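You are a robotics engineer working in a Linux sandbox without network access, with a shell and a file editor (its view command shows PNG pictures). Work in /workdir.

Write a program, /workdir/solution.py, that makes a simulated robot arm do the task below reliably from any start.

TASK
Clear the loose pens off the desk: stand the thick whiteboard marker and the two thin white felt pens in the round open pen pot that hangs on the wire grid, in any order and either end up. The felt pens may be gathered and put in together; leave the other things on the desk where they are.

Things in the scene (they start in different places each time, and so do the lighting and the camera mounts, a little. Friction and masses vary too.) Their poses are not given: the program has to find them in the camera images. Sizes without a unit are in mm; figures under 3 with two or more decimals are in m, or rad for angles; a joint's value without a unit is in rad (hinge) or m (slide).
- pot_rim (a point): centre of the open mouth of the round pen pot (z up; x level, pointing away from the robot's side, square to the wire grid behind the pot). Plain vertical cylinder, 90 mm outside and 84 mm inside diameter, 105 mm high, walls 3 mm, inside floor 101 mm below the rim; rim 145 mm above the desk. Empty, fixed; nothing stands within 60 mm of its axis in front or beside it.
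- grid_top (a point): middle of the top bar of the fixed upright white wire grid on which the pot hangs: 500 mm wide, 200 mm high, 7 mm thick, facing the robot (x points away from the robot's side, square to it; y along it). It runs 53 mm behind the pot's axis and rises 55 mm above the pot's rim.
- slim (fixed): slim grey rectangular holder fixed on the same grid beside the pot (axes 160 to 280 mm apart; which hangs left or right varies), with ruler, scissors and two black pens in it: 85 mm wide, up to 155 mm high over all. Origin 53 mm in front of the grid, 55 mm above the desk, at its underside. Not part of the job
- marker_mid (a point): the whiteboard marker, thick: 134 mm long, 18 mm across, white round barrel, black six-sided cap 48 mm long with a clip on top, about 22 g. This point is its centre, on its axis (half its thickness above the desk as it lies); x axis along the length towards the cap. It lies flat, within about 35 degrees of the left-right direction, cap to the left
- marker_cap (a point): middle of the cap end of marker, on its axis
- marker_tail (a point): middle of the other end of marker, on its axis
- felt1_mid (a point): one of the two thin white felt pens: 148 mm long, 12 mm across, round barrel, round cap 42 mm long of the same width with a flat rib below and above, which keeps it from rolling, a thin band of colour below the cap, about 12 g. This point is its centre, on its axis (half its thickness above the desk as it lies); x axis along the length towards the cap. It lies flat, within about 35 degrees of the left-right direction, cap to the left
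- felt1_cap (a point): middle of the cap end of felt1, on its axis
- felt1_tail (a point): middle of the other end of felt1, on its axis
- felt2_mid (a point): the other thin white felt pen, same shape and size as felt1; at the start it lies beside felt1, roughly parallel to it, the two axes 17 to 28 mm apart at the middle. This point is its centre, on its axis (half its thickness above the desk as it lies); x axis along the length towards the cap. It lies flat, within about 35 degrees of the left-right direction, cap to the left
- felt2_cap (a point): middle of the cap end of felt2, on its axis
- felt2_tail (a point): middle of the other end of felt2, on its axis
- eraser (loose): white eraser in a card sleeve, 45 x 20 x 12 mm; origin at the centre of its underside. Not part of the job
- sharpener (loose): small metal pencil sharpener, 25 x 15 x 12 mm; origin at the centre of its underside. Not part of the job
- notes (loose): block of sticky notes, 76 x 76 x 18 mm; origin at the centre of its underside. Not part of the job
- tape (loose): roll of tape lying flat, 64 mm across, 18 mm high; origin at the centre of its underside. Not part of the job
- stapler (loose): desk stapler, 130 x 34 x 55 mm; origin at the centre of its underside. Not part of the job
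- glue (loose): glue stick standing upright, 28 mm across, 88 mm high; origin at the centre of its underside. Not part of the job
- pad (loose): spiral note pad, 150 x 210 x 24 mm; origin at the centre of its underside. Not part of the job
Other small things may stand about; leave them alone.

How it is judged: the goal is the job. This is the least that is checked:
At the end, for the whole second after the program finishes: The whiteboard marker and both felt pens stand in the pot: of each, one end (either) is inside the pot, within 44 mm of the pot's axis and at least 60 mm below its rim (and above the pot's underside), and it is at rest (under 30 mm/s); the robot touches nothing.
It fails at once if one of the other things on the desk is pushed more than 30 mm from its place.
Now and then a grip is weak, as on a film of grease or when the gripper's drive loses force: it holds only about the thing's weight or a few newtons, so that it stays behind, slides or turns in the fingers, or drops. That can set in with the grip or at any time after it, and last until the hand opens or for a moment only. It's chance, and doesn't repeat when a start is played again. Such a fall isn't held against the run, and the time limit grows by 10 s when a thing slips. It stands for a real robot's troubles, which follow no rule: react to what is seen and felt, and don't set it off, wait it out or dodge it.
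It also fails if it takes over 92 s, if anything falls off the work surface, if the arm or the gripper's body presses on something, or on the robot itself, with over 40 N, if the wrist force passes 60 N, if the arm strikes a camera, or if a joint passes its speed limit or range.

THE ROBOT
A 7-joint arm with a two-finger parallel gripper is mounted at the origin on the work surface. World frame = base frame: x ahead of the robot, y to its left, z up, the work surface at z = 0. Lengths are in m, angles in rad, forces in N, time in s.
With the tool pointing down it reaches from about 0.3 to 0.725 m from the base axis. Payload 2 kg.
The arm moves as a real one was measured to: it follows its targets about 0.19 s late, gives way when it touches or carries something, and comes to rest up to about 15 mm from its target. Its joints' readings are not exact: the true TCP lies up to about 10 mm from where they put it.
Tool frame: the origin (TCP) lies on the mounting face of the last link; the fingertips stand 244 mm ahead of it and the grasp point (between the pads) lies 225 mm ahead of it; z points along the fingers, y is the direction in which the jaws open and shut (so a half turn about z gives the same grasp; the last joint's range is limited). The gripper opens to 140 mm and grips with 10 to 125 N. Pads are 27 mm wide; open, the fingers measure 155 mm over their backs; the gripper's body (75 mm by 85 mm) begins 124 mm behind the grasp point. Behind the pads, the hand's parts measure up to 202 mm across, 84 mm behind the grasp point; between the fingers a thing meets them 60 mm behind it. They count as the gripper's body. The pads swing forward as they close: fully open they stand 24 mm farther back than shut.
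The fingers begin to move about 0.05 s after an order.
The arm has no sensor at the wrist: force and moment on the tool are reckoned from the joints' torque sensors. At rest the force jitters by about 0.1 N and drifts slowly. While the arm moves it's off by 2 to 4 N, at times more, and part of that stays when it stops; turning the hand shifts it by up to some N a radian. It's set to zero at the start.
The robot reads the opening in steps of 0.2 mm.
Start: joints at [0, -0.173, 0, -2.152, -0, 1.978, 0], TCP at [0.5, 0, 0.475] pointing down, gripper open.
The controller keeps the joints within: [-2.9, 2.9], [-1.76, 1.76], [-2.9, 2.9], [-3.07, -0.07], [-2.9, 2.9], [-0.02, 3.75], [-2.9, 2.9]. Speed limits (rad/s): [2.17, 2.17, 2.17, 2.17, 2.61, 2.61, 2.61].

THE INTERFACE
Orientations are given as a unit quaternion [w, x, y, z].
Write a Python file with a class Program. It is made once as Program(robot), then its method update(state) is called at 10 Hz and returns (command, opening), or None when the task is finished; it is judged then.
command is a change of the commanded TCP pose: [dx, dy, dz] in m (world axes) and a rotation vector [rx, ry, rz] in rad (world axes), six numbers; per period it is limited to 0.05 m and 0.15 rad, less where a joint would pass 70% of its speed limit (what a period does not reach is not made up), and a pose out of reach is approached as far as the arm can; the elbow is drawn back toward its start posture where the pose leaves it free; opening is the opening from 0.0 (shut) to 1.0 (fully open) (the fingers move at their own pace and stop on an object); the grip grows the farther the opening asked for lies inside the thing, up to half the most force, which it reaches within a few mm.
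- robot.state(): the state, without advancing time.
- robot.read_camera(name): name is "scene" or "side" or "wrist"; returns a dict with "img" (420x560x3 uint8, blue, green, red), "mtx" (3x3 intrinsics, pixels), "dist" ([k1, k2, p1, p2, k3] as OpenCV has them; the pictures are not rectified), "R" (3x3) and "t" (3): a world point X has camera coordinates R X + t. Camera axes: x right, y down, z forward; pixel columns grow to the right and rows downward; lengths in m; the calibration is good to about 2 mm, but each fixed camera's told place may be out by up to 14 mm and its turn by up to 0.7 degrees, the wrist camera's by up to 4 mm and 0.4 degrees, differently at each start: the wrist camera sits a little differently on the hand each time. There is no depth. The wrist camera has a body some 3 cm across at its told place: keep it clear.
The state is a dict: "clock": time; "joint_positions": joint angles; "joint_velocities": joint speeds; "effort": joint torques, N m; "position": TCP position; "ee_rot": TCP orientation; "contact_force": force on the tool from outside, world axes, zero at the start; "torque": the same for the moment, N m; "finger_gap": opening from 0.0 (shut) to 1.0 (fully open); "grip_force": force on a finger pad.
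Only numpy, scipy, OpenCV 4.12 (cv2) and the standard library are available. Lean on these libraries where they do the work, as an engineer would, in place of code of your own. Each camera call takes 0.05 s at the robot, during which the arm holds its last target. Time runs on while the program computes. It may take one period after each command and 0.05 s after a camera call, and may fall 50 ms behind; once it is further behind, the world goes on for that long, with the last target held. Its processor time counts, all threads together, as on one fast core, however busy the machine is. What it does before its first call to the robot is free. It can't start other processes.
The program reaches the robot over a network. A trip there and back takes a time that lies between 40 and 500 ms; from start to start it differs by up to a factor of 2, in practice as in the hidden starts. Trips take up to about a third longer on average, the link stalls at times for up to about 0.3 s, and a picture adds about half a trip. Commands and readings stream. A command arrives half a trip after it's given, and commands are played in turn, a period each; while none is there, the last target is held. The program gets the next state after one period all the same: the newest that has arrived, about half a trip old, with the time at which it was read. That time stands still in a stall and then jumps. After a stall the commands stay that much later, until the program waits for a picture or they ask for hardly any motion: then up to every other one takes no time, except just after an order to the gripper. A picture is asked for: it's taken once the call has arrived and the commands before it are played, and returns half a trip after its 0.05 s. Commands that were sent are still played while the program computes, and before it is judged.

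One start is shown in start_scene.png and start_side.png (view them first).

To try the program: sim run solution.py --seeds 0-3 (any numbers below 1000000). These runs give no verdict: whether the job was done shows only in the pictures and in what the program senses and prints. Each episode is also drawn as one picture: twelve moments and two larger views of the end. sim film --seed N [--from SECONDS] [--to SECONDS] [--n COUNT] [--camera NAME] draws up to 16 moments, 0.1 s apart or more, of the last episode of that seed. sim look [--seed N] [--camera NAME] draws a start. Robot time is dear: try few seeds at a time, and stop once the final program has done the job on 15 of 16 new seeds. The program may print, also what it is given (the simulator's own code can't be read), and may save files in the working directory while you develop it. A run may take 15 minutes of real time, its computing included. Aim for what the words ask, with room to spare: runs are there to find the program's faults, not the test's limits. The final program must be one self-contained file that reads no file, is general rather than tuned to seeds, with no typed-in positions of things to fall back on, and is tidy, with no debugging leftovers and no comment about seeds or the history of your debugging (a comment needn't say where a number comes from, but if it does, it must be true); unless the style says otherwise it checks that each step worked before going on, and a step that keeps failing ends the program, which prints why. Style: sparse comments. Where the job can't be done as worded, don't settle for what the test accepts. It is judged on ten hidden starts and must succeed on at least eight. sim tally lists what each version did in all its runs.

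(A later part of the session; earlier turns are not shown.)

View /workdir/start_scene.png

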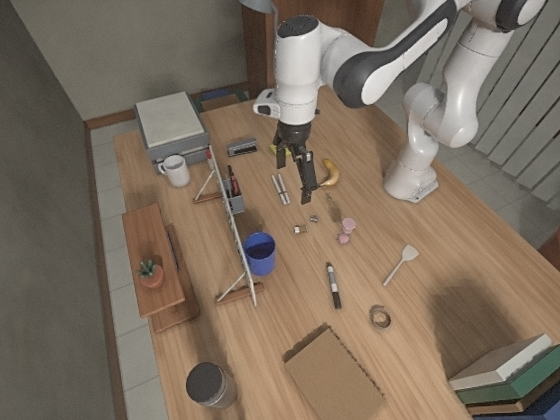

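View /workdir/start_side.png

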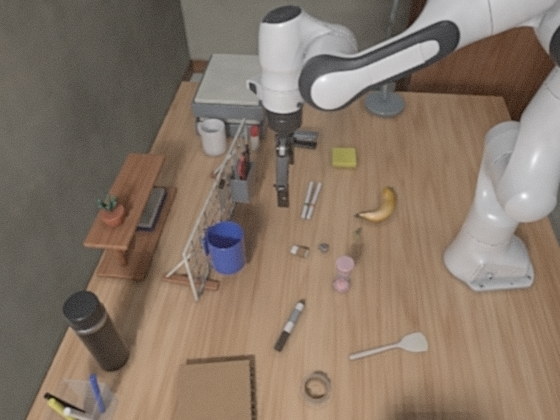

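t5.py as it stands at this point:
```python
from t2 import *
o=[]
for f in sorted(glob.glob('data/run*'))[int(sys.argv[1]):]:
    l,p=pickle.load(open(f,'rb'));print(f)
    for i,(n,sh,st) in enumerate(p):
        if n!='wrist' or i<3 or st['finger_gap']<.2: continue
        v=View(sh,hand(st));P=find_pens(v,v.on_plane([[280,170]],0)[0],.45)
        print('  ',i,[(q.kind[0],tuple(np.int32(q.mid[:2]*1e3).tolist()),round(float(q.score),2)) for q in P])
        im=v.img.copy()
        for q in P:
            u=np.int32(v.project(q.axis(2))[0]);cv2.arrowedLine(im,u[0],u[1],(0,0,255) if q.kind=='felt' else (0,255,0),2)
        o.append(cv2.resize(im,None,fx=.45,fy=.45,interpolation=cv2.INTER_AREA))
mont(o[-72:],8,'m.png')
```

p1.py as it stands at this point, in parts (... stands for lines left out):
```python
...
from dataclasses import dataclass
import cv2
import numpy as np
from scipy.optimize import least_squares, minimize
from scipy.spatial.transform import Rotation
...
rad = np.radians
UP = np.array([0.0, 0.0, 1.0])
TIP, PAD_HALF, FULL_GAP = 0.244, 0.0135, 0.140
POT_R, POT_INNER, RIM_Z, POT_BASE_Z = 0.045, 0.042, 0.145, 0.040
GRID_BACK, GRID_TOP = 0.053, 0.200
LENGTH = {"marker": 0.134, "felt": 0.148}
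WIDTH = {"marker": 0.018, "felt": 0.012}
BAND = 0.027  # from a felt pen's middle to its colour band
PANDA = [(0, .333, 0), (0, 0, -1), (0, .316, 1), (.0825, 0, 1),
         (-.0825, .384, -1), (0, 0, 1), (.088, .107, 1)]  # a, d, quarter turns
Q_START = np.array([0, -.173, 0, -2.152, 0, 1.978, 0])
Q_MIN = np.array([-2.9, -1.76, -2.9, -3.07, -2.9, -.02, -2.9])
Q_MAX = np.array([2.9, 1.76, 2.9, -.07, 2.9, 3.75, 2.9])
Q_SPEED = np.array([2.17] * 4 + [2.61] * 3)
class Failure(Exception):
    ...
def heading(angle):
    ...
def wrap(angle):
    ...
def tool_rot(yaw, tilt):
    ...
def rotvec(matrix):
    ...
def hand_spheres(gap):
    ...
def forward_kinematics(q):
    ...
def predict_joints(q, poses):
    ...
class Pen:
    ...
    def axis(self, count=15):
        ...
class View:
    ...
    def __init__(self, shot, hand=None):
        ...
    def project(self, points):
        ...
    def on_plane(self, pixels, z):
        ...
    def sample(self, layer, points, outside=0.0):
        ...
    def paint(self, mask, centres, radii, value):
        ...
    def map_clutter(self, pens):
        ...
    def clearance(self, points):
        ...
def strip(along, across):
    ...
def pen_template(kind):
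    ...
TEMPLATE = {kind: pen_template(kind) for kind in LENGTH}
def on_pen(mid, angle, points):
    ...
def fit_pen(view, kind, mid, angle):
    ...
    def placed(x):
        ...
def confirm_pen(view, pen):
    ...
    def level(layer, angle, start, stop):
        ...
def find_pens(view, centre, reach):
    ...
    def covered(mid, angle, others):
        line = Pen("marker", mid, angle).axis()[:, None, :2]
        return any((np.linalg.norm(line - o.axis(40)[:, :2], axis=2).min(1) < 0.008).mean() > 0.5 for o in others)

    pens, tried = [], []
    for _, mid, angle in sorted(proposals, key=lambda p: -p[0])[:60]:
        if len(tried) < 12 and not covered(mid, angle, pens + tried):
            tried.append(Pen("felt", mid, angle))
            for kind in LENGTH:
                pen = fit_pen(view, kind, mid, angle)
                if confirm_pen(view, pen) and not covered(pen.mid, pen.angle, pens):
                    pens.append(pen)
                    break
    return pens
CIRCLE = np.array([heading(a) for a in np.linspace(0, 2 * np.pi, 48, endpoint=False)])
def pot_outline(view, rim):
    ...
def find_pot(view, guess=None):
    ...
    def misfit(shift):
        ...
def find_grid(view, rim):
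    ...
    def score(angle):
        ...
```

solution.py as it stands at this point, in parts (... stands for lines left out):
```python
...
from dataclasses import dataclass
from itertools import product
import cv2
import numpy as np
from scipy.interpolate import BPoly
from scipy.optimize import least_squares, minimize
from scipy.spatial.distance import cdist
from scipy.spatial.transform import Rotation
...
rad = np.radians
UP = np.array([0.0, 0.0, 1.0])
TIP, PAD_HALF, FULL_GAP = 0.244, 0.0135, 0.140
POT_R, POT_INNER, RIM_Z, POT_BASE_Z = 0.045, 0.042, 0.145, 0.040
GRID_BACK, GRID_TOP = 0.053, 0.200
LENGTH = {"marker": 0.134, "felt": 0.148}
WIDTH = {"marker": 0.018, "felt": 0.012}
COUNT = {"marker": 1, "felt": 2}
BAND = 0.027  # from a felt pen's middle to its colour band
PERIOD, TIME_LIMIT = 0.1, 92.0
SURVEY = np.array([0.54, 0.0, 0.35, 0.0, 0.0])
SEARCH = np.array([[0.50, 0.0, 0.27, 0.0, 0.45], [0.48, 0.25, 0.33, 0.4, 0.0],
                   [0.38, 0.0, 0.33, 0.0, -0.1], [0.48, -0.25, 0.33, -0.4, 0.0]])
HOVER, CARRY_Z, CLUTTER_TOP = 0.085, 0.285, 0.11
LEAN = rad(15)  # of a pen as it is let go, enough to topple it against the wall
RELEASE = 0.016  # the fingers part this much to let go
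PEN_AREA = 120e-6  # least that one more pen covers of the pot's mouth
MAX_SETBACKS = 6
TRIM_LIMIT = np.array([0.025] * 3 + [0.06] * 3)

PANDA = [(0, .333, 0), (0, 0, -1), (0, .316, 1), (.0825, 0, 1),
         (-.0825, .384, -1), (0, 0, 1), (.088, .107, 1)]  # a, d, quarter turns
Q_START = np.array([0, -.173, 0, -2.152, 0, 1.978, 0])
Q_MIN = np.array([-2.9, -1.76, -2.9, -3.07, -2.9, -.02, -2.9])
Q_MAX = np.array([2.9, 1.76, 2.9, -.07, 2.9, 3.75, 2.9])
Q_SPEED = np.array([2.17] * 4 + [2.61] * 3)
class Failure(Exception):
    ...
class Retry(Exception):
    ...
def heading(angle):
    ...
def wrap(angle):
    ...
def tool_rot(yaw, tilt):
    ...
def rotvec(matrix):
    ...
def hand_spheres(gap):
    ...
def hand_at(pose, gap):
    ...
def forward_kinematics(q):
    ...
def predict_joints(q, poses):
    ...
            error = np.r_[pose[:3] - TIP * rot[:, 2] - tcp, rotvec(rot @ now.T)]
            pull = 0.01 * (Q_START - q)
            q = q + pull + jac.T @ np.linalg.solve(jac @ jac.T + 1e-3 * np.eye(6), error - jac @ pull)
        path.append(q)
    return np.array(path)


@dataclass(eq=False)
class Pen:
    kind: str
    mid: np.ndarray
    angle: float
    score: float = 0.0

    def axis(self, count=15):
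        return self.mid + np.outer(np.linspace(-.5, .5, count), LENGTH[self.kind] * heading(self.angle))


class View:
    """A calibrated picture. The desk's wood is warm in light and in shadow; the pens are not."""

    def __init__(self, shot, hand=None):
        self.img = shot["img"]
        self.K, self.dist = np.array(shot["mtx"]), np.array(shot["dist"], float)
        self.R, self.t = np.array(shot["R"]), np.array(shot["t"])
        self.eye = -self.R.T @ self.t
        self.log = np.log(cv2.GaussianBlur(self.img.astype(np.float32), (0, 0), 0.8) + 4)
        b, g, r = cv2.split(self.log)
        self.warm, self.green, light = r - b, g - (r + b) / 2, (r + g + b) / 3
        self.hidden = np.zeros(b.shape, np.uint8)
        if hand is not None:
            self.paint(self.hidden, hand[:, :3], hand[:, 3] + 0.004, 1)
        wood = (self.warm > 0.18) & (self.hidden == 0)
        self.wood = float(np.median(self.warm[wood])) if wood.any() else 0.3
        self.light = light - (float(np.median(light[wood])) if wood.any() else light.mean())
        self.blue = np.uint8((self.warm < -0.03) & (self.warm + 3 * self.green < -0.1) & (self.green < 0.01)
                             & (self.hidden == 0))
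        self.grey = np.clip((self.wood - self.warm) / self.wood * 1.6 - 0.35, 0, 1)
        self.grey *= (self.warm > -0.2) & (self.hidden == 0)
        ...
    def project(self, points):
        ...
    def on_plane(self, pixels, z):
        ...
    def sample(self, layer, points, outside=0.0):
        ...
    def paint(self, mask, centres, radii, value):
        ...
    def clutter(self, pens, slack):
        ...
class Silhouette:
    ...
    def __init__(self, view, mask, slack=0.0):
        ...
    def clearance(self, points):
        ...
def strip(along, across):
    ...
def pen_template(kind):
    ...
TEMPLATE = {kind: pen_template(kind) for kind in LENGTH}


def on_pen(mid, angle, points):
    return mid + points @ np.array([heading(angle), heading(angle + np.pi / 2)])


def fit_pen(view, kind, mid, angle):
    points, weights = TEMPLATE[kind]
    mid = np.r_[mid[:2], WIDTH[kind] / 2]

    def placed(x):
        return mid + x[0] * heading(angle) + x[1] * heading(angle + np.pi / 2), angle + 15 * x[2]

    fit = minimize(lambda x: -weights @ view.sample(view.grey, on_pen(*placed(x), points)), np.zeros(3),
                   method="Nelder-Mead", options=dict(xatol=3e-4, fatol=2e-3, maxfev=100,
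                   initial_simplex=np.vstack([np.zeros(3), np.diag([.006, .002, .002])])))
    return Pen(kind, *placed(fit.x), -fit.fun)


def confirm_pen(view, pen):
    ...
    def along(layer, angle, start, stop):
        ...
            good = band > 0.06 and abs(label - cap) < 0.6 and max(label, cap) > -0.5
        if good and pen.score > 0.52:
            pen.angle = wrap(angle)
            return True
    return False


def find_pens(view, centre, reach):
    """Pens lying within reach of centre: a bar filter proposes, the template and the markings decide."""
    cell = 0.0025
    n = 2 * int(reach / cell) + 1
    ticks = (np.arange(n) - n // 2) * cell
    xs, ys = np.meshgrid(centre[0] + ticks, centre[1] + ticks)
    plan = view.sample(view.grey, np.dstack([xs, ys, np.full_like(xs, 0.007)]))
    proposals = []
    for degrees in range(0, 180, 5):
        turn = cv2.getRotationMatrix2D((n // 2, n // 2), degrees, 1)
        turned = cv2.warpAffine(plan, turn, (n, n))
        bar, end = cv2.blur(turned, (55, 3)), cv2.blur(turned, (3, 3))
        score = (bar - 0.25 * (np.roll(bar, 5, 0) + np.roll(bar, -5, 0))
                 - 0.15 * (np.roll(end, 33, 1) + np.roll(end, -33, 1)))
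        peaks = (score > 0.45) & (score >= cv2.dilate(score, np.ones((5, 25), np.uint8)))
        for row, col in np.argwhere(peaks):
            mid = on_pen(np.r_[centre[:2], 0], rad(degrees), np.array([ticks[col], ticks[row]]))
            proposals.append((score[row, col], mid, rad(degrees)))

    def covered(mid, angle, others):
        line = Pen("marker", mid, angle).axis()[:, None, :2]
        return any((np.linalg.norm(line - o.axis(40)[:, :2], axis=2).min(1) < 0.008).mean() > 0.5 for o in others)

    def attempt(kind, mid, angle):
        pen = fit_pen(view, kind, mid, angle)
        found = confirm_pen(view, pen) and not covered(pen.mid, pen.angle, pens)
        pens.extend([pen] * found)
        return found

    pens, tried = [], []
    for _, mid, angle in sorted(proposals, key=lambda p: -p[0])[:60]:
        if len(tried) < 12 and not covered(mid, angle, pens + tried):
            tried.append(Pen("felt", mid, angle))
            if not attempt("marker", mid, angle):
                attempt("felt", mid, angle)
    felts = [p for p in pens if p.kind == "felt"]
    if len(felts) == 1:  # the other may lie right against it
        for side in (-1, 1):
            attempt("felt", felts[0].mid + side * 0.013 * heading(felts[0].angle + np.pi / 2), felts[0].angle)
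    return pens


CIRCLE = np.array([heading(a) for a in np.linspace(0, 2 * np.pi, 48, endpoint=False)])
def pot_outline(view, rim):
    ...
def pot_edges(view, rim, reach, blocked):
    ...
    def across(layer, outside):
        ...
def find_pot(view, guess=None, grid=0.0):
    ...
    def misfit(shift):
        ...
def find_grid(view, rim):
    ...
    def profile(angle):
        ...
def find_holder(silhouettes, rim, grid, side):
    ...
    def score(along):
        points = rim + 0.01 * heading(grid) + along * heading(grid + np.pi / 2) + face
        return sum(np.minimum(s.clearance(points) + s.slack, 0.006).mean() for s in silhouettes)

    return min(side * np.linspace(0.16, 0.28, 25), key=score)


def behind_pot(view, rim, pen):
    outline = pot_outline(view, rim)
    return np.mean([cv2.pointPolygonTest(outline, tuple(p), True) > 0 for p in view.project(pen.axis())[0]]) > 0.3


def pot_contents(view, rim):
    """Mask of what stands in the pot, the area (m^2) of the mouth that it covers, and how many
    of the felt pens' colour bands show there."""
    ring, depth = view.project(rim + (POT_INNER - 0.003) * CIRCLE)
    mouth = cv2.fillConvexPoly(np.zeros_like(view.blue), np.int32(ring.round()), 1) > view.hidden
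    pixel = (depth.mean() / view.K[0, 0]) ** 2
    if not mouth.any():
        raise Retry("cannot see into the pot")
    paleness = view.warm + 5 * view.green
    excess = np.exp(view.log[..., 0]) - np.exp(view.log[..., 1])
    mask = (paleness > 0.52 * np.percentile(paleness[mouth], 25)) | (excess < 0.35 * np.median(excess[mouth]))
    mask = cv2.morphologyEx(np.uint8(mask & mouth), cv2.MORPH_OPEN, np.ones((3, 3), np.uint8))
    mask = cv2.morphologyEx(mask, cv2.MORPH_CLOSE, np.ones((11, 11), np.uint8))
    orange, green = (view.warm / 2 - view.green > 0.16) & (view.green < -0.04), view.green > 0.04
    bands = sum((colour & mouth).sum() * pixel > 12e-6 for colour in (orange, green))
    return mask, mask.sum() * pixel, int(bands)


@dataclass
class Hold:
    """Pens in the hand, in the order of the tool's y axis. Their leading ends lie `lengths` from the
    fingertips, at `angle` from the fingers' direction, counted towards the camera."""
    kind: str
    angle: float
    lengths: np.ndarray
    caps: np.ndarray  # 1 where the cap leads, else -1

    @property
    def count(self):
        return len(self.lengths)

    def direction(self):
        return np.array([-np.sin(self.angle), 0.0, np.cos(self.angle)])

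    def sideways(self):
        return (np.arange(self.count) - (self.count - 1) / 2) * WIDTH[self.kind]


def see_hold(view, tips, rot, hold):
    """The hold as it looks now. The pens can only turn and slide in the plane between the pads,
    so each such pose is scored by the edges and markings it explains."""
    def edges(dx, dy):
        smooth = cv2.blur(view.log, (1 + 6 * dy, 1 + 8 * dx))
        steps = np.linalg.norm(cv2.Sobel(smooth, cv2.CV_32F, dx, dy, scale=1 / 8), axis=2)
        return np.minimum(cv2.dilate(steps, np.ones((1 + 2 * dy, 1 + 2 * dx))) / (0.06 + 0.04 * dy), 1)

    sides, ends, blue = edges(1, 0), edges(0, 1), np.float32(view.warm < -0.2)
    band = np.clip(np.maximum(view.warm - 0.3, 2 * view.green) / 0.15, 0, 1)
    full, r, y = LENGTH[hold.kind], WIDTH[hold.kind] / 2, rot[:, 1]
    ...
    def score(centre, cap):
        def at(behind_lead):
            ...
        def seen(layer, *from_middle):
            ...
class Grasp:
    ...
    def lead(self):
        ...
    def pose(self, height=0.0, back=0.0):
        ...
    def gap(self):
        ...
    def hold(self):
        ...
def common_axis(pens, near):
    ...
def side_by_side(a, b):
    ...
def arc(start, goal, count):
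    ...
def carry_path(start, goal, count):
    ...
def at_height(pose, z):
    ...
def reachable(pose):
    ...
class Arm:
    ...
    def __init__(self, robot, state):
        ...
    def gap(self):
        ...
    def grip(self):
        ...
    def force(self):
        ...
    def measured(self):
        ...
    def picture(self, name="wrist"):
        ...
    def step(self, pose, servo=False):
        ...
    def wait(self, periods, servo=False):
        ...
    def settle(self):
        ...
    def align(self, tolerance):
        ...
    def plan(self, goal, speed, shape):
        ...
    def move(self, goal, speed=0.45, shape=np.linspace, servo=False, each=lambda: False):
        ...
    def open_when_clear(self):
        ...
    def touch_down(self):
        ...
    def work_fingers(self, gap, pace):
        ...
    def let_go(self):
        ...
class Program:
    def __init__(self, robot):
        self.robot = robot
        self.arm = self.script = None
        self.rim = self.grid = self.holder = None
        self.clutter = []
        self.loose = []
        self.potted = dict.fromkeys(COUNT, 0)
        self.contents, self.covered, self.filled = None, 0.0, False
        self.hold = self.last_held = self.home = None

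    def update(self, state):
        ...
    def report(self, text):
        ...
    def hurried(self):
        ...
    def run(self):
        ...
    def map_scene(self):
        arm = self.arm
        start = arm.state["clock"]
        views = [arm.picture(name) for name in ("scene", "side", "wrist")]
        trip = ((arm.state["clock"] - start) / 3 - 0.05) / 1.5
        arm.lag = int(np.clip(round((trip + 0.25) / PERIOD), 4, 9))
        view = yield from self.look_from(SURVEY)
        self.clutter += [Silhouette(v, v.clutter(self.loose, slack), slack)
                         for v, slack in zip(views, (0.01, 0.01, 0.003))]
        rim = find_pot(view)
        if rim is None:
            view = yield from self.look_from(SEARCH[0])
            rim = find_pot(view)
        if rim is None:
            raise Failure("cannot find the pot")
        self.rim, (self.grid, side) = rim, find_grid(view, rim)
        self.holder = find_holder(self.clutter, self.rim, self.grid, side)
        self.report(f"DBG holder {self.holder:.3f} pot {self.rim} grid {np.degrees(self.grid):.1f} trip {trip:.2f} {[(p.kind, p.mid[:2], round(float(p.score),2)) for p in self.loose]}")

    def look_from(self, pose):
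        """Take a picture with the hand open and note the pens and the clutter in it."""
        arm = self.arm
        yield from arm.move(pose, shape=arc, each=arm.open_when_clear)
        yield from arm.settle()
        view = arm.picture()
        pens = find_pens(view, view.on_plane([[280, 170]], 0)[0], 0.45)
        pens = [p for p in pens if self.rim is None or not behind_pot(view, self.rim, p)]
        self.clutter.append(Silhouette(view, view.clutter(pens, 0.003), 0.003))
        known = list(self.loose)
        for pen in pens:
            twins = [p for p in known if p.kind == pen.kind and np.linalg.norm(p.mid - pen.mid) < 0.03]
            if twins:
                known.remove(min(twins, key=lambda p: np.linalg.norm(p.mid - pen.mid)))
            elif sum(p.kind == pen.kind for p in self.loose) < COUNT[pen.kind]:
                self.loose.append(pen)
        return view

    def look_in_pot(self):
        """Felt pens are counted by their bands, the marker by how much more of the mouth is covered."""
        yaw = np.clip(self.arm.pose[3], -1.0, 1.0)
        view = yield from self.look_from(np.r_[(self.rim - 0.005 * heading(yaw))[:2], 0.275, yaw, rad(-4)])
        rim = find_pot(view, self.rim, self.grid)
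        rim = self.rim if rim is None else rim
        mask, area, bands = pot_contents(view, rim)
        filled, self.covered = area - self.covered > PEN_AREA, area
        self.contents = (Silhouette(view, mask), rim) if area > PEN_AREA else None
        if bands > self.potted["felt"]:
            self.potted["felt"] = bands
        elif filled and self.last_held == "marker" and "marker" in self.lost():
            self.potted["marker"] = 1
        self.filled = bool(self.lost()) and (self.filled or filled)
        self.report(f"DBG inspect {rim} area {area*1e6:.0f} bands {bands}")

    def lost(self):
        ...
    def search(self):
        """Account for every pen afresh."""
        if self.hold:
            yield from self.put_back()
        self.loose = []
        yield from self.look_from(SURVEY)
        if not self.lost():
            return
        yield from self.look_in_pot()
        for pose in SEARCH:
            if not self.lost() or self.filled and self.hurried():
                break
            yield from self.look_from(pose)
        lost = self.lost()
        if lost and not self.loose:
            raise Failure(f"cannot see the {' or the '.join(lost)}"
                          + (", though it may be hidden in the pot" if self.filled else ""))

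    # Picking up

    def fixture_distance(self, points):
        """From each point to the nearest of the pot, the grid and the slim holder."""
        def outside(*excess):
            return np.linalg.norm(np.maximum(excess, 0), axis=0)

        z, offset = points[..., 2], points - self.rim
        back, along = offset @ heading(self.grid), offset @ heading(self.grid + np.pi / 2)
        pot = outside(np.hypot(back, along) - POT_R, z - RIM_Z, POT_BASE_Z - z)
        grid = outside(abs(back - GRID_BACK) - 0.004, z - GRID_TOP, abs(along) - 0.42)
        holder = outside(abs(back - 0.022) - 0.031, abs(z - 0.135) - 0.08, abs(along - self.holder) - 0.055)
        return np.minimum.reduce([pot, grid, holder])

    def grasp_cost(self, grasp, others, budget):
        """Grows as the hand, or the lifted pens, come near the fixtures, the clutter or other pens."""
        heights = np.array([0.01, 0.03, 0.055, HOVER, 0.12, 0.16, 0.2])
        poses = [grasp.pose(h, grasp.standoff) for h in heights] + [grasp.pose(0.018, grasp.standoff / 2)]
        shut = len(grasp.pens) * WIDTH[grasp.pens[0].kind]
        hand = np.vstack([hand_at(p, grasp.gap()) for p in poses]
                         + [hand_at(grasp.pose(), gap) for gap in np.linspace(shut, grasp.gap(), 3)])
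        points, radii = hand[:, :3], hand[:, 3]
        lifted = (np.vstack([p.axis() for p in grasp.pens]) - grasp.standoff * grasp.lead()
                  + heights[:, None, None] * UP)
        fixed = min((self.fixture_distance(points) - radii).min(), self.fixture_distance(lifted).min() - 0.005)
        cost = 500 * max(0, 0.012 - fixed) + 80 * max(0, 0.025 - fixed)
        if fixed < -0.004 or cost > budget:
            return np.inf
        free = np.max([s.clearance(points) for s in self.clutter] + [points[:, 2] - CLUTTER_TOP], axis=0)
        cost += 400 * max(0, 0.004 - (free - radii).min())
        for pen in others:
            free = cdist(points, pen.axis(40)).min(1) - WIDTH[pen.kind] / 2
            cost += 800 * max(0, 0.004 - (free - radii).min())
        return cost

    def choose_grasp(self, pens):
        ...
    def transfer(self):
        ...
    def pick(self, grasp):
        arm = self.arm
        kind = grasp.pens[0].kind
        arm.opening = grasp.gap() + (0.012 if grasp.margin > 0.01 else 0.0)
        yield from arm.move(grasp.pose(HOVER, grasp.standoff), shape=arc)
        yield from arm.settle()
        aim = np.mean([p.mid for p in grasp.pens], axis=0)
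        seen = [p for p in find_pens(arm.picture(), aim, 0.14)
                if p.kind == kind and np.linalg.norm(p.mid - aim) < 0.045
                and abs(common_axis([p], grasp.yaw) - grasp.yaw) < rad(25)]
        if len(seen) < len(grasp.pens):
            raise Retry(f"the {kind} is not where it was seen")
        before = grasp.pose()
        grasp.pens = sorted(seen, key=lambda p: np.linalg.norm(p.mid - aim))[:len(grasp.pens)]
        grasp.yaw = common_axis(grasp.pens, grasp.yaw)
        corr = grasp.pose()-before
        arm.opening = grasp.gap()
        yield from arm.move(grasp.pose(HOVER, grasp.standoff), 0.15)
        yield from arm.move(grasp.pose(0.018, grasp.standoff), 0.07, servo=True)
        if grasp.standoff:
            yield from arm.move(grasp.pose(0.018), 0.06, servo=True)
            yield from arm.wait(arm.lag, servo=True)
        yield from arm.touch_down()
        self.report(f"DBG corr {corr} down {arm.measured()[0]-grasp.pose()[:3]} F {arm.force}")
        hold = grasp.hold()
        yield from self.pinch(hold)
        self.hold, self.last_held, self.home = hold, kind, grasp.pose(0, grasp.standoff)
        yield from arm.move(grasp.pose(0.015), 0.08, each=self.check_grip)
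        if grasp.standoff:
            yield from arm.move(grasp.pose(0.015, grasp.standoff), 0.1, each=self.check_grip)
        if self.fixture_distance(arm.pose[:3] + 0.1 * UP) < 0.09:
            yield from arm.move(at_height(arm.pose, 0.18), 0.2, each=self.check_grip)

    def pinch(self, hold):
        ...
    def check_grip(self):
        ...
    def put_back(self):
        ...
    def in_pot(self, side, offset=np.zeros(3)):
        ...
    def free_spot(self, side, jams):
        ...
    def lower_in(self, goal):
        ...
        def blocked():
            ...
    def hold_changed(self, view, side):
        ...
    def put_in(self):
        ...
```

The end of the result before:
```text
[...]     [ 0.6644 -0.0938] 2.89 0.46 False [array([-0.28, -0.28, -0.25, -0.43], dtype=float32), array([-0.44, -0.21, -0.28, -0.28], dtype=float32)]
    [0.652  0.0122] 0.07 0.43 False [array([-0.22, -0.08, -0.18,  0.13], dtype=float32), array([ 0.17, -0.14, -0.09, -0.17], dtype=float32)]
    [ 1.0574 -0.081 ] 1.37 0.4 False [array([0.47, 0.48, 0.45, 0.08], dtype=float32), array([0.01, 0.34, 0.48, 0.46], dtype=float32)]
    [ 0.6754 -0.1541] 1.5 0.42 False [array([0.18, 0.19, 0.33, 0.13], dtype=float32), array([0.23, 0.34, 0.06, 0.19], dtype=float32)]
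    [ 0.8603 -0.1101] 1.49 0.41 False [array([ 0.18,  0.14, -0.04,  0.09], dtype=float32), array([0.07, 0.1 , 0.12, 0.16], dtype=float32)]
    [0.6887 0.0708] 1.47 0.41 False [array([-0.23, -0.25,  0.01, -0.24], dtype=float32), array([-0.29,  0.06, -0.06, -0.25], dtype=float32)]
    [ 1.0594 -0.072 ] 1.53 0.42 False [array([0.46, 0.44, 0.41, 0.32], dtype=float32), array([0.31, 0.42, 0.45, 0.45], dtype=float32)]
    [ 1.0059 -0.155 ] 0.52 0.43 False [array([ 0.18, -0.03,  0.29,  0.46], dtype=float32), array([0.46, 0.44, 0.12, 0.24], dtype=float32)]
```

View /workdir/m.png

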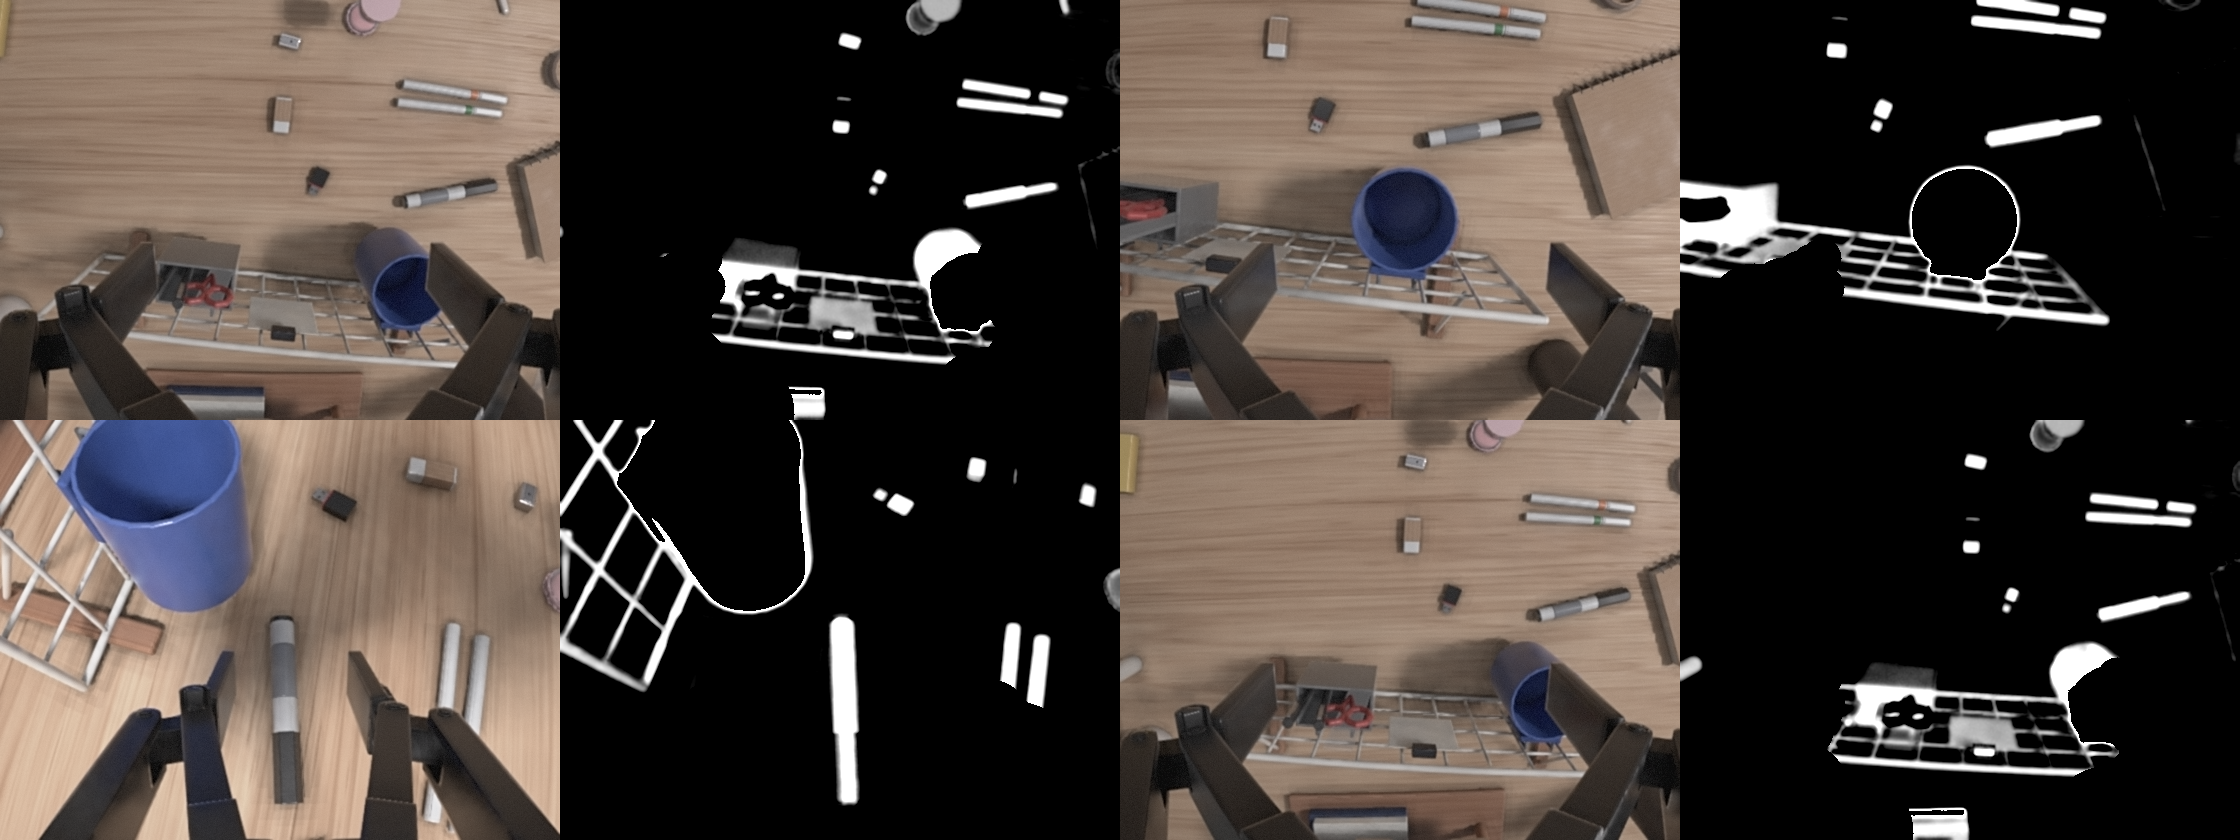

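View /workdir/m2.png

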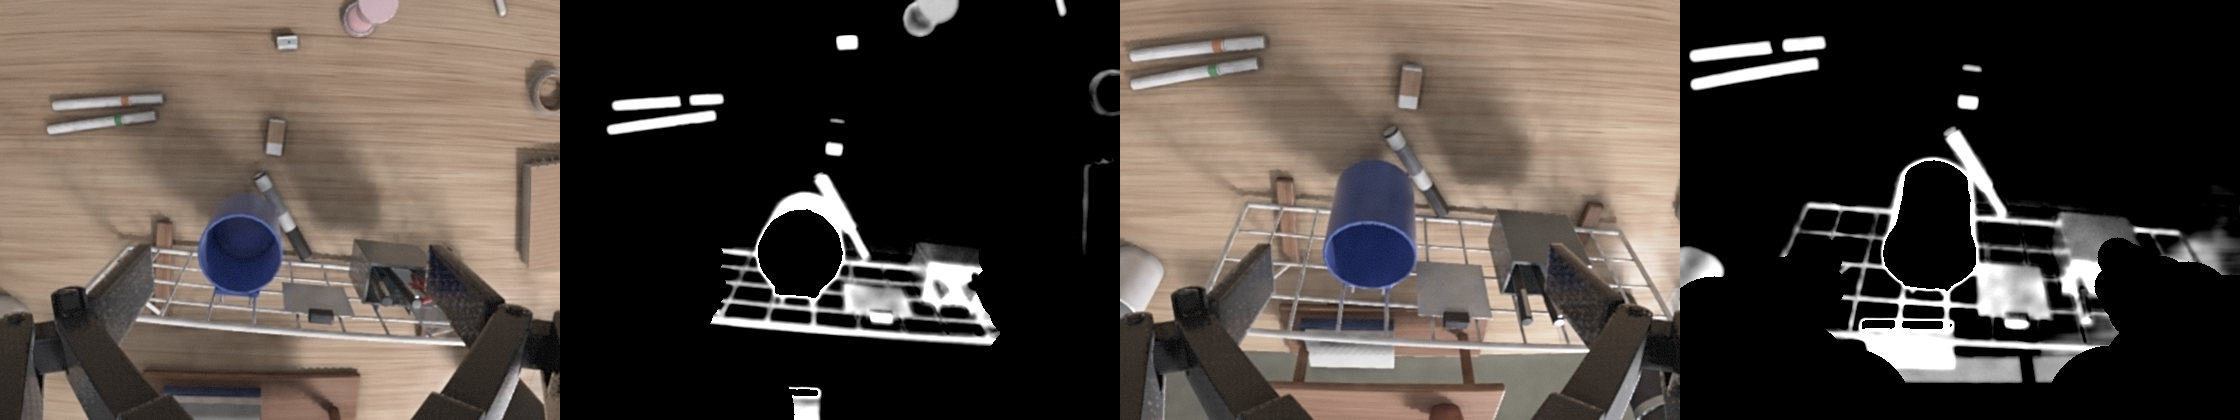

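```bash
cd /workdir; python3 t5.py 0 > before.txt; python3 - <<'E'
exec(open('ed.py').read())
rep("def fit_pen","def find_pens",'''def fit_pen(view, layer, kind, mid, angle):
    points, weights = TEMPLATE[kind]
    mid = np.r_[mid[:2], WIDTH[kind] / 2]

    def placed(x):
        return mid + x[0] * heading(angle) + x[1] * heading(angle + np.pi / 2), angle + 15 * x[2]

    simplex = np.vstack([np.zeros(3), np.diag([.006, .002, .002])])
    fit = minimize(lambda x: -weights @ view.sample(layer, on_pen(*placed(x), points)), np.zeros(3),
                   method="Nelder-Mead", options=dict(xatol=3e-4, fatol=2e-3, maxfev=100, initial_simplex=simplex))
    return Pen(kind, *placed(fit.x), -fit.fun)


def markings(view, kind, mid, angle):
    """Positive if a pen with its cap towards `angle` shows the markings of its kind."""
    def along(layer, start, stop):
        return view.sample(layer, on_pen(mid, angle, strip(np.linspace(start, stop, 12), [-.003, 0, .003])))

    tail, label, neck, cap = (np.median(along(view.light, *span)) for span in
                              ((-.058, -.048), (-.036, -.010), (.003, .013), (.036, .062)))
    if kind == "marker":
        return min(tail - label - 0.08, neck - label - 0.15, neck - cap - 0.25, label - cap + 0.2, neck + 0.6)
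    band = np.sort(along(view.vivid, BAND - .007, BAND + .007))[-6]
    return min(band - 0.06, 0.7 - abs(label - cap), max(label, cap) + 0.5)


def confirm_pen(view, pen):
    """Check the pen's markings, and point its angle at the cap. Where its ends are unclear,
    the markings may also shift it along its length."""
    if pen.score < 0.52:
        return False
    for slides in ([0.0], np.linspace(-0.02, 0.02, 6) if pen.score < 0.72 else [-0.005, 0.005]):
        poses = [(pen.mid + s * heading(pen.angle), wrap(pen.angle + turn)) for s in slides for turn in (0, np.pi)]
        proof = [markings(view, pen.kind, *pose) for pose in poses]
        if max(proof) > (0.05 if len(slides) > 2 else 0):
            pen.mid, pen.angle = poses[np.argmax(proof)]
            return True
    return False


''')
sub("def find_pens(view, centre, reach):","def find_pens(view, centre, reach, rim):")
sub("    cell = 0.0025\n","""    unknown = view.hidden.copy()
    if rim is not None:
        cv2.fillConvexPoly(unknown, np.int32(pot_outline(view, rim).round()), 1)
    layer = np.where(unknown, np.float32(0.35), view.grey)
    cell = 0.0025
""")
sub("plan = view.sample(view.grey,","plan = view.sample(layer,")
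sub("fit_pen(view, kind, mid, angle)\n        found","fit_pen(view, layer, kind, mid, angle)\n        found")
rep("def behind_pot","def pot_contents","")
sub("        pens = [p for p in pens if self.rim is None or not behind_pot(view, self.rim, p)]\n","")
sub("0)[0], 0.45)","0)[0], 0.45, self.rim)")
sub("aim, 0.14)","aim, 0.14, self.rim)")
save()
E
sed -i 's/l,p=pickle.load(open(f,.rb.));print(f)/&;rim=find_pot(View(p[3][1],hand(p[3][2])))/;s/\[0\],.45)/[0],.45,rim if i>3 else None)/' t5.py; python3 t5.py 0 > after.txt; python3 - <<'E'
import ast
n=0
for a,b in zip(open('/workdir/before.txt'),open('/workdir/after.txt')):
    if a.startswith('data'): f=a.strip();continue
    A,B=(sorted(ast.literal_eval(x.strip().split(' ',1)[1])) for x in (a,b));n+=1
    if len(A)!=len(B) or any(min(abs(x[1][0]-y[1][0])+abs(x[1][1]-y[1][1]) for y in B)>6 for x in A): print(f,a.split()[0],A,'->',B)
print(n)
E
```

```text
data/run_179921794322.pkl 3 [('f', (452, -217), 0.83), ('f', (477, -221), 0.89), ('m', (486, 187), 0.76)] -> [('f', (452, -217), 0.83), ('f', (477, -221), 0.89), ('m', (486, 187), 0.76), ('m', (706, 139), 0.53)]
data/run_179921832567.pkl 3 [('f', (462, -236), 0.79), ('f', (487, -245), 0.88), ('m', (487, 242), 0.74)] -> [('f', (462, -236), 0.79), ('f', (487, -245), 0.88), ('m', (487, 242), 0.74), ('m', (730, 123), 0.53)]
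data/run_179921832567.pkl 8 [('f', (461, -229), 0.71), ('f', (478, -244), 0.81)] -> [('f', (461, -229), 0.71), ('f', (478, -244), 0.81), ('m', (727, 122), 0.53)]
data/run_179921832567.pkl 12 [] -> [('m', (727, 120), 0.53)]
data/run_179921832567.pkl 14 [('f', (813, -169), 0.63)] -> []
data/run_179921833875.pkl 6 [('f', (452, -176), 0.93)] -> [('f', (433, -185), 0.83), ('f', (452, -176), 0.93)]
data/run_179921833875.pkl 10 [('f', (431, -178), 0.84), ('f', (471, -174), 0.89)] -> [('f', (431, -178), 0.84), ('f', (470, -166), 0.86)]
data/run_179921835016.pkl 3 [('f', (466, 237), 0.82), ('f', (479, 217), 0.89), ('m', (475, -195), 0.76)] -> [('f', (466, 237), 0.82), ('f', (479, 217), 0.89), ('m', (475, -195), 0.76), ('m', (672, 99), 0.56)]
data/run_179921835016.pkl 8 [('f', (466, 237), 0.82), ('f', (478, 216), 0.89)] -> [('f', (466, 237), 0.82), ('f', (478, 216), 0.89), ('m', (672, 92), 0.54)]
data/run_179921838112.pkl 11 [('f', (702, 170), 0.52)] -> []
data/run_179921888562.pkl 3 [('f', (466, 237), 0.82), ('f', (479, 217), 0.89), ('m', (475, -195), 0.76)] -> [('f', (466, 237), 0.82), ('f', (479, 217), 0.89), ('m', (475, -195), 0.76), ('m', (672, 100), 0.57)]
data/run_179921888925.pkl 6 [] -> [('f', (484, -240), 0.62)]
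data/run_179921888925.pkl 9 [('f', (727, -56), 0.55)] -> []
data/run_179921888925.pkl 10 [] -> [('m', (727, 122), 0.52)]
data/run_179921897868.pkl 9 [('f', (691, -62), 0.53)] -> []
data/run_179921900262.pkl 11 [('f', (712, 151), 0.56)] -> []
data/run_179921912941.pkl 5 [('f', (458, -230), 0.8), ('f', (485, -241), 0.87)] -> [('f', (458, -230), 0.8), ('f', (485, -241), 0.87), ('m', (612, 8), 0.54)]
data/run_179921912941.pkl 7 [('f', (461, -225), 0.81), ('f', (488, -235), 0.88)] -> [('f', (461, -225), 0.81), ('f', (488, -235), 0.88), ('m', (618, 15), 0.57)]
data/run_179921912941.pkl 10 [('f', (477, -235), 0.56), ('f', (492, -245), 0.67)] -> [('f', (477, -235), 0.56), ('f', (492, -245), 0.67), ('m', (613, 7), 0.52)]
data/run_179921912941.pkl 12 [('f', (480, -225), 0.56), ('f', (495, -240), 0.66)] -> [('f', (480, -225), 0.56), ('f', (495, -240), 0.66), ('m', (619, 15), 0.57)]
data/run_179921912941.pkl 15 [('f', (493, -192), 0.59), ('f', (509, -205), 0.68)] -> [('f', (493, -192), 0.59), ('f', (509, -205), 0.68), ('m', (611, 7), 0.54)]
data/run_179921912941.pkl 19 [('f', (507, -195), 0.57), ('f', (521, -208), 0.67)] -> [('f', (507, -195), 0.57), ('f', (521, -208), 0.67), ('m', (612, 6), 0.52)]
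data/run_179921912941.pkl 21 [('f', (510, -190), 0.58), ('f', (525, -200), 0.66)] -> [('f', (510, -190), 0.58), ('f', (525, -200), 0.66), ('m', (620, 16), 0.57)]
data/run_179921914267.pkl 17 [('f', (705, -6), 0.56)] -> []
data/run_179921915529.pkl 9 [('f', (452, -188), 0.9), ('f', (474, -184), 0.81)] -> [('f', (452, -188), 0.9), ('f', (470, -174), 0.78)]
data/run_179921915529.pkl 11 [('f', (538, -2), 0.92)] -> [('f', (498, 61), 0.62), ('f', (538, -2), 0.9)]
data/run_179921915529.pkl 15 [('f', (565, 9), 0.94)] -> [('f', (565, 6), 0.9), ('m', (698, -153), 0.69)]
data/run_179921915529.pkl 18 [('f', (464, 54), 0.71)] -> [('f', (455, 55), 0.69)]
data/run_179921937333.pkl 6 [] -> [('m', (937, -70), 0.63)]
data/run_179921958609.pkl 10 [] -> [('m', (688, -132), 0.55)]
data/run_179921958652.pkl 7 [] -> [('m', (456, -151), 0.55)]
data/run_179921962258.pkl 6 [('f', (443, -192), 0.6)] -> [('f', (441, -227), 0.65), ('m', (417, -187), 0.52)]
data/run_179921962258.pkl 10 [] -> [('m', (699, -188), 0.53)]
data/run_179921965931.pkl 5 [('f', (438, 237), 0.83), ('f', (459, 231), 0.91)] -> [('f', (438, 237), 0.83), ('f', (459, 231), 0.91), ('m', (578, 242), 0.79)]
data/run_179921965931.pkl 7 [] -> [('m', (576, 243), 0.83)]
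data/run_179921965931.pkl 8 [('f', (439, 237), 0.83), ('f', (460, 232), 0.91)] -> [('f', (439, 237), 0.83), ('f', (460, 232), 0.91), ('m', (578, 243), 0.79)]
data/run_179921965931.pkl 9 [('f', (457, 234), 0.98)] -> [('f', (457, 234), 0.98), ('m', (576, 244), 0.83), ('m', (704, -169), 0.58)]
data/run_179921965931.pkl 11 [] -> [('m', (576, 243), 0.83)]
data/run_179921965931.pkl 12 [('f', (438, 237), 0.83), ('f', (460, 232), 0.91)] -> [('f', (438, 237), 0.83), ('f', (460, 232), 0.91), ('m', (578, 243), 0.79)]
data/run_179921965931.pkl 13 [('f', (457, 234), 0.98)] -> [('f', (457, 234), 0.98), ('m', (576, 245), 0.83), ('m', (704, -170), 0.58)]
data/run_179921965931.pkl 15 [] -> [('m', (576, 243), 0.83)]
data/run_179921965931.pkl 16 [('f', (438, 237), 0.84), ('f', (460, 231), 0.91)] -> [('f', (438, 237), 0.84), ('f', (460, 231), 0.91), ('m', (578, 243), 0.79)]
data/run_179921965931.pkl 17 [('f', (457, 234), 0.98)] -> [('f', (457, 234), 0.98), ('m', (576, 244), 0.82), ('m', (704, -170), 0.58)]
data/run_179921965931.pkl 19 [] -> [('m', (576, 243), 0.83)]
data/run_179921965931.pkl 20 [('f', (438, 237), 0.83), ('f', (459, 231), 0.91)] -> [('f', (438, 237), 0.83), ('f', (459, 231), 0.91), ('m', (578, 243), 0.79)]
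data/run_179921965931.pkl 21 [('f', (457, 234), 0.98)] -> [('f', (457, 234), 0.98), ('m', (576, 245), 0.83), ('m', (704, -171), 0.58)]
data/run_179921965931.pkl 23 [] -> [('m', (576, 243), 0.82)]
data/run_179921965931.pkl 24 [('f', (438, 237), 0.84), ('f', (459, 232), 0.91)] -> [('f', (438, 237), 0.84), ('f', (459, 232), 0.91), ('m', (578, 242), 0.79)]
data/run_179921965931.pkl 25 [('f', (457, 234), 0.98)] -> [('f', (457, 234), 0.98), ('m', (575, 244), 0.81), ('m', (704, -170), 0.58)]
data/run_179921965931.pkl 27 [] -> [('m', (576, 243), 0.83)]
237
```

```bash
cd /workdir; python3 - <<'E'
exec(open('ed.py').read())
sub("def find_pens(view, centre, reach, rim):","def find_pens(view, centre, reach, rack):")
sub("""    if rim is not None:
        cv2.fillConvexPoly(unknown, np.int32(pot_outline(view, rim).round()), 1)
""","""    for outline in (pot_outline(view, rack.rim), rack.holder_outline(view)):
        cv2.fillConvexPoly(unknown, np.int32(outline.round()), 1)
""")
sub("(0.05 if len(slides) > 2 else 0)","(0.1 if pen.score < 0.72 and pen.kind == \"marker\" else 0)")
sub("        found = confirm_pen(view, pen) and","        found = np.hypot(*pen.mid[:2]) < 0.8 and confirm_pen(view, pen) and")
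sub("        pens.extend([pen] * found)\n","        if found:\n            pens.append(pen)\n")
i=s.index("    def fixture_distance");j=s.index("    def grasp_cost");s=s[:i]+s[j:]
sub("def pot_contents(view, rim):",'''@dataclass
class Rack:
    """The pot's mouth, the heading square to the grid, and how far along it the slim holder hangs."""
    rim: np.ndarray
    angle: float
    holder: float

    def distance(self, points):
        """From each point to the nearest of the pot, the grid and the holder."""
        def outside(*excess):
            return np.linalg.norm(np.maximum(excess, 0), axis=0)

        z, offset = points[..., 2], points - self.rim
        back, along = offset @ heading(self.angle), offset @ heading(self.angle + np.pi / 2)
        pot = outside(np.hypot(back, along) - POT_R, z - RIM_Z, POT_BASE_Z - z)
        grid = outside(abs(back - GRID_BACK) - 0.004, z - GRID_TOP, abs(along) - 0.42)
        holder = outside(abs(back - 0.022) - 0.031, abs(z - 0.135) - 0.08, abs(along - self.holder) - 0.055)
        return np.minimum.reduce([pot, grid, holder])

    def holder_outline(self, view):
        box = np.array(list(product((0.0, GRID_BACK), self.holder + np.array([-0.048, 0.048]), (0.055, 0.21))))
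        corners = self.rim * [1, 1, 0] + box @ [heading(self.angle), heading(self.angle + np.pi / 2), UP]
        return cv2.convexHull(np.float32(view.project(corners)[0].clip(-3000, 3000)))


def pot_contents(view, rim):''')
rep("        view = yield from self.look_from(SURVEY)\n        self.clutter +=","    def look_in_pot",'''        for pose in (SURVEY, SEARCH[0]):
            view = yield from self.picture_from(pose)
            rim = find_pot(view)
            if rim is not None:
                break
        else:
            raise Failure("cannot find the pot")
        angle, side = find_grid(view, rim)
        holder = find_holder([Silhouette(v, v.clutter([], 0)) for v in views + [view]], rim, angle, side)
        self.rack = Rack(rim, angle, holder)
        self.take_stock(view)
        self.clutter += [Silhouette(v, v.clutter(self.loose, slack), slack)
                         for v, slack in zip(views, (0.01, 0.01, 0.003))]
        self.report(f"DBG {self.rack} trip {trip:.2f} {[(p.kind, p.mid[:2], round(float(p.score),2)) for p in self.loose]}")

    def picture_from(self, pose):
        arm = self.arm
        yield from arm.move(pose, shape=arc, each=arm.open_when_clear)
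        yield from arm.settle()
        return arm.picture()

    def take_stock(self, view):
        """Note the pens and the clutter in a picture."""
        pens = find_pens(view, view.on_plane([[280, 170]], 0)[0], 0.45, self.rack)
        self.clutter.append(Silhouette(view, view.clutter(pens, 0.003), 0.003))
        known = list(self.loose)
        for pen in sorted(pens, key=lambda p: -p.score):
            twins = [p for p in known if p.kind == pen.kind and np.linalg.norm(p.mid - pen.mid) < 0.03]
            if twins:
                known.remove(min(twins, key=lambda p: np.linalg.norm(p.mid - pen.mid)))
            elif sum(p.kind == pen.kind for p in self.loose) < COUNT[pen.kind]:
                if pen.kind in self.lost() or pen.score > SURE_FIT:
                    self.loose.append(pen)

''')
sub("view = yield from self.look_from(np.r_[(self.rim - 0.005 * heading(yaw))[:2], 0.275, yaw, rad(-4)])","view = yield from self.picture_from(np.r_[(self.rim - 0.005 * heading(yaw))[:2], 0.275, yaw, rad(-4)])")
sub("        self.filled = bool(self.lost())","        self.take_stock(view)\n        self.filled = bool(self.lost())")
sub("yield from self.look_from(SURVEY)","self.take_stock((yield from self.picture_from(SURVEY)))")
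sub("yield from self.look_from(pose)","self.take_stock((yield from self.picture_from(pose)))")
sub("self.rim = self.grid = self.holder = None","self.rack = None")
sub("self.rim is None","self.rack is None")
sub("aim, 0.14, self.rim)","aim, 0.14, self.rack)")
i=s.index("class Program")
s=s[:i]+s[i:].replace("self.rim","self.rack.rim").replace("self.grid","self.rack.angle").replace("self.fixture_distance","self.rack.distance")
s=s.replace("pen.score < 0.72","pen.score < SURE_FIT")
sub("PEN_AREA =","SURE_FIT = 0.72  # template score of a pen that lies in the open\nPEN_AREA =")
sub("s.clearance(points) + s.slack, 0.006","s.clearance(points), 0.006")
save()
E
python3 - <<'E'
s=open('/workdir/t5.py').read()
s=s.replace("rim=find_pot(View(p[3][1],hand(p[3][2])))","V=[View(x[1],hand(x[2]) if x[0]=='wrist' else None) for x in p[:4]];r=find_pot(V[3]);g,sd=find_grid(V[3],r);rack=Rack(r,g,find_holder([Silhouette(v,v.clutter([],0)) for v in V],r,g,sd))").replace("rim if i>3 else None","rack")
open('/workdir/t5.py','w').write(s)
E
python3 t5.py 0 > after.txt; cat > cmp.py <<'E'
import ast
n=0
for a,b in zip(open('/workdir/before.txt'),open('/workdir/after.txt')):
    if a.startswith('data'): f=a.strip();continue
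    A,B=(sorted(ast.literal_eval(x.strip().split(' ',1)[1])) for x in (a,b));n+=1
    if len(A)!=len(B) or any(min(abs(x[1][0]-y[1][0])+abs(x[1][1]-y[1][1]) for y in B)>6 for x in A): print(f[-10:-4],a.split()[0],A,'->',B)
print(n)
E
python3 cmp.py | grep -v "^965931 \(1\|2\)"
```

```text
832567 14 [('f', (813, -169), 0.63)] -> []
833875 6 [('f', (452, -176), 0.93)] -> [('f', (433, -185), 0.83), ('f', (452, -176), 0.93)]
833875 10 [('f', (431, -178), 0.84), ('f', (471, -174), 0.89)] -> [('f', (431, -178), 0.84), ('f', (470, -166), 0.86)]
838112 11 [('f', (702, 170), 0.52)] -> []
888925 6 [] -> [('f', (484, -240), 0.62)]
888925 9 [('f', (727, -56), 0.55)] -> []
897868 9 [('f', (691, -62), 0.53)] -> []
900262 11 [('f', (712, 151), 0.56)] -> []
912941 5 [('f', (458, -230), 0.8), ('f', (485, -241), 0.87)] -> [('f', (458, -230), 0.8), ('f', (485, -241), 0.87), ('m', (612, 8), 0.54)]
912941 7 [('f', (461, -225), 0.81), ('f', (488, -235), 0.88)] -> [('f', (461, -225), 0.81), ('f', (488, -235), 0.88), ('m', (618, 15), 0.57)]
912941 10 [('f', (477, -235), 0.56), ('f', (492, -245), 0.67)] -> [('f', (477, -235), 0.56), ('f', (492, -245), 0.67), ('m', (613, 7), 0.52)]
912941 12 [('f', (480, -225), 0.56), ('f', (495, -240), 0.66)] -> [('f', (480, -225), 0.56), ('f', (495, -240), 0.66), ('m', (619, 15), 0.57)]
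912941 15 [('f', (493, -192), 0.59), ('f', (509, -205), 0.68)] -> [('f', (493, -192), 0.59), ('f', (509, -205), 0.68), ('m', (611, 7), 0.54)]
912941 19 [('f', (507, -195), 0.57), ('f', (521, -208), 0.67)] -> [('f', (507, -195), 0.57), ('f', (521, -208), 0.67), ('m', (612, 6), 0.52)]
912941 21 [('f', (510, -190), 0.58), ('f', (525, -200), 0.66)] -> [('f', (510, -190), 0.58), ('f', (525, -200), 0.66), ('m', (620, 16), 0.57)]
914267 17 [('f', (705, -6), 0.56)] -> []
915529 9 [('f', (452, -188), 0.9), ('f', (474, -184), 0.81)] -> [('f', (452, -188), 0.9), ('f', (470, -174), 0.78)]
915529 11 [('f', (538, -2), 0.92)] -> [('f', (498, 61), 0.62), ('f', (538, -2), 0.9)]
915529 18 [('f', (464, 54), 0.71)] -> [('f', (455, 55), 0.69)]
962258 6 [('f', (443, -192), 0.6)] -> [('f', (441, -227), 0.65), ('m', (417, -187), 0.52)]
965931 5 [('f', (438, 237), 0.83), ('f', (459, 231), 0.91)] -> [('f', (438, 237), 0.83), ('f', (459, 231), 0.91), ('m', (578, 242), 0.79)]
965931 7 [] -> [('m', (576, 243), 0.83)]
965931 8 [('f', (439, 237), 0.83), ('f', (460, 232), 0.91)] -> [('f', (439, 237), 0.83), ('f', (460, 232), 0.91), ('m', (578, 243), 0.79)]
965931 9 [('f', (457, 234), 0.98)] -> [('f', (457, 234), 0.98), ('m', (576, 244), 0.83)]
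237
```

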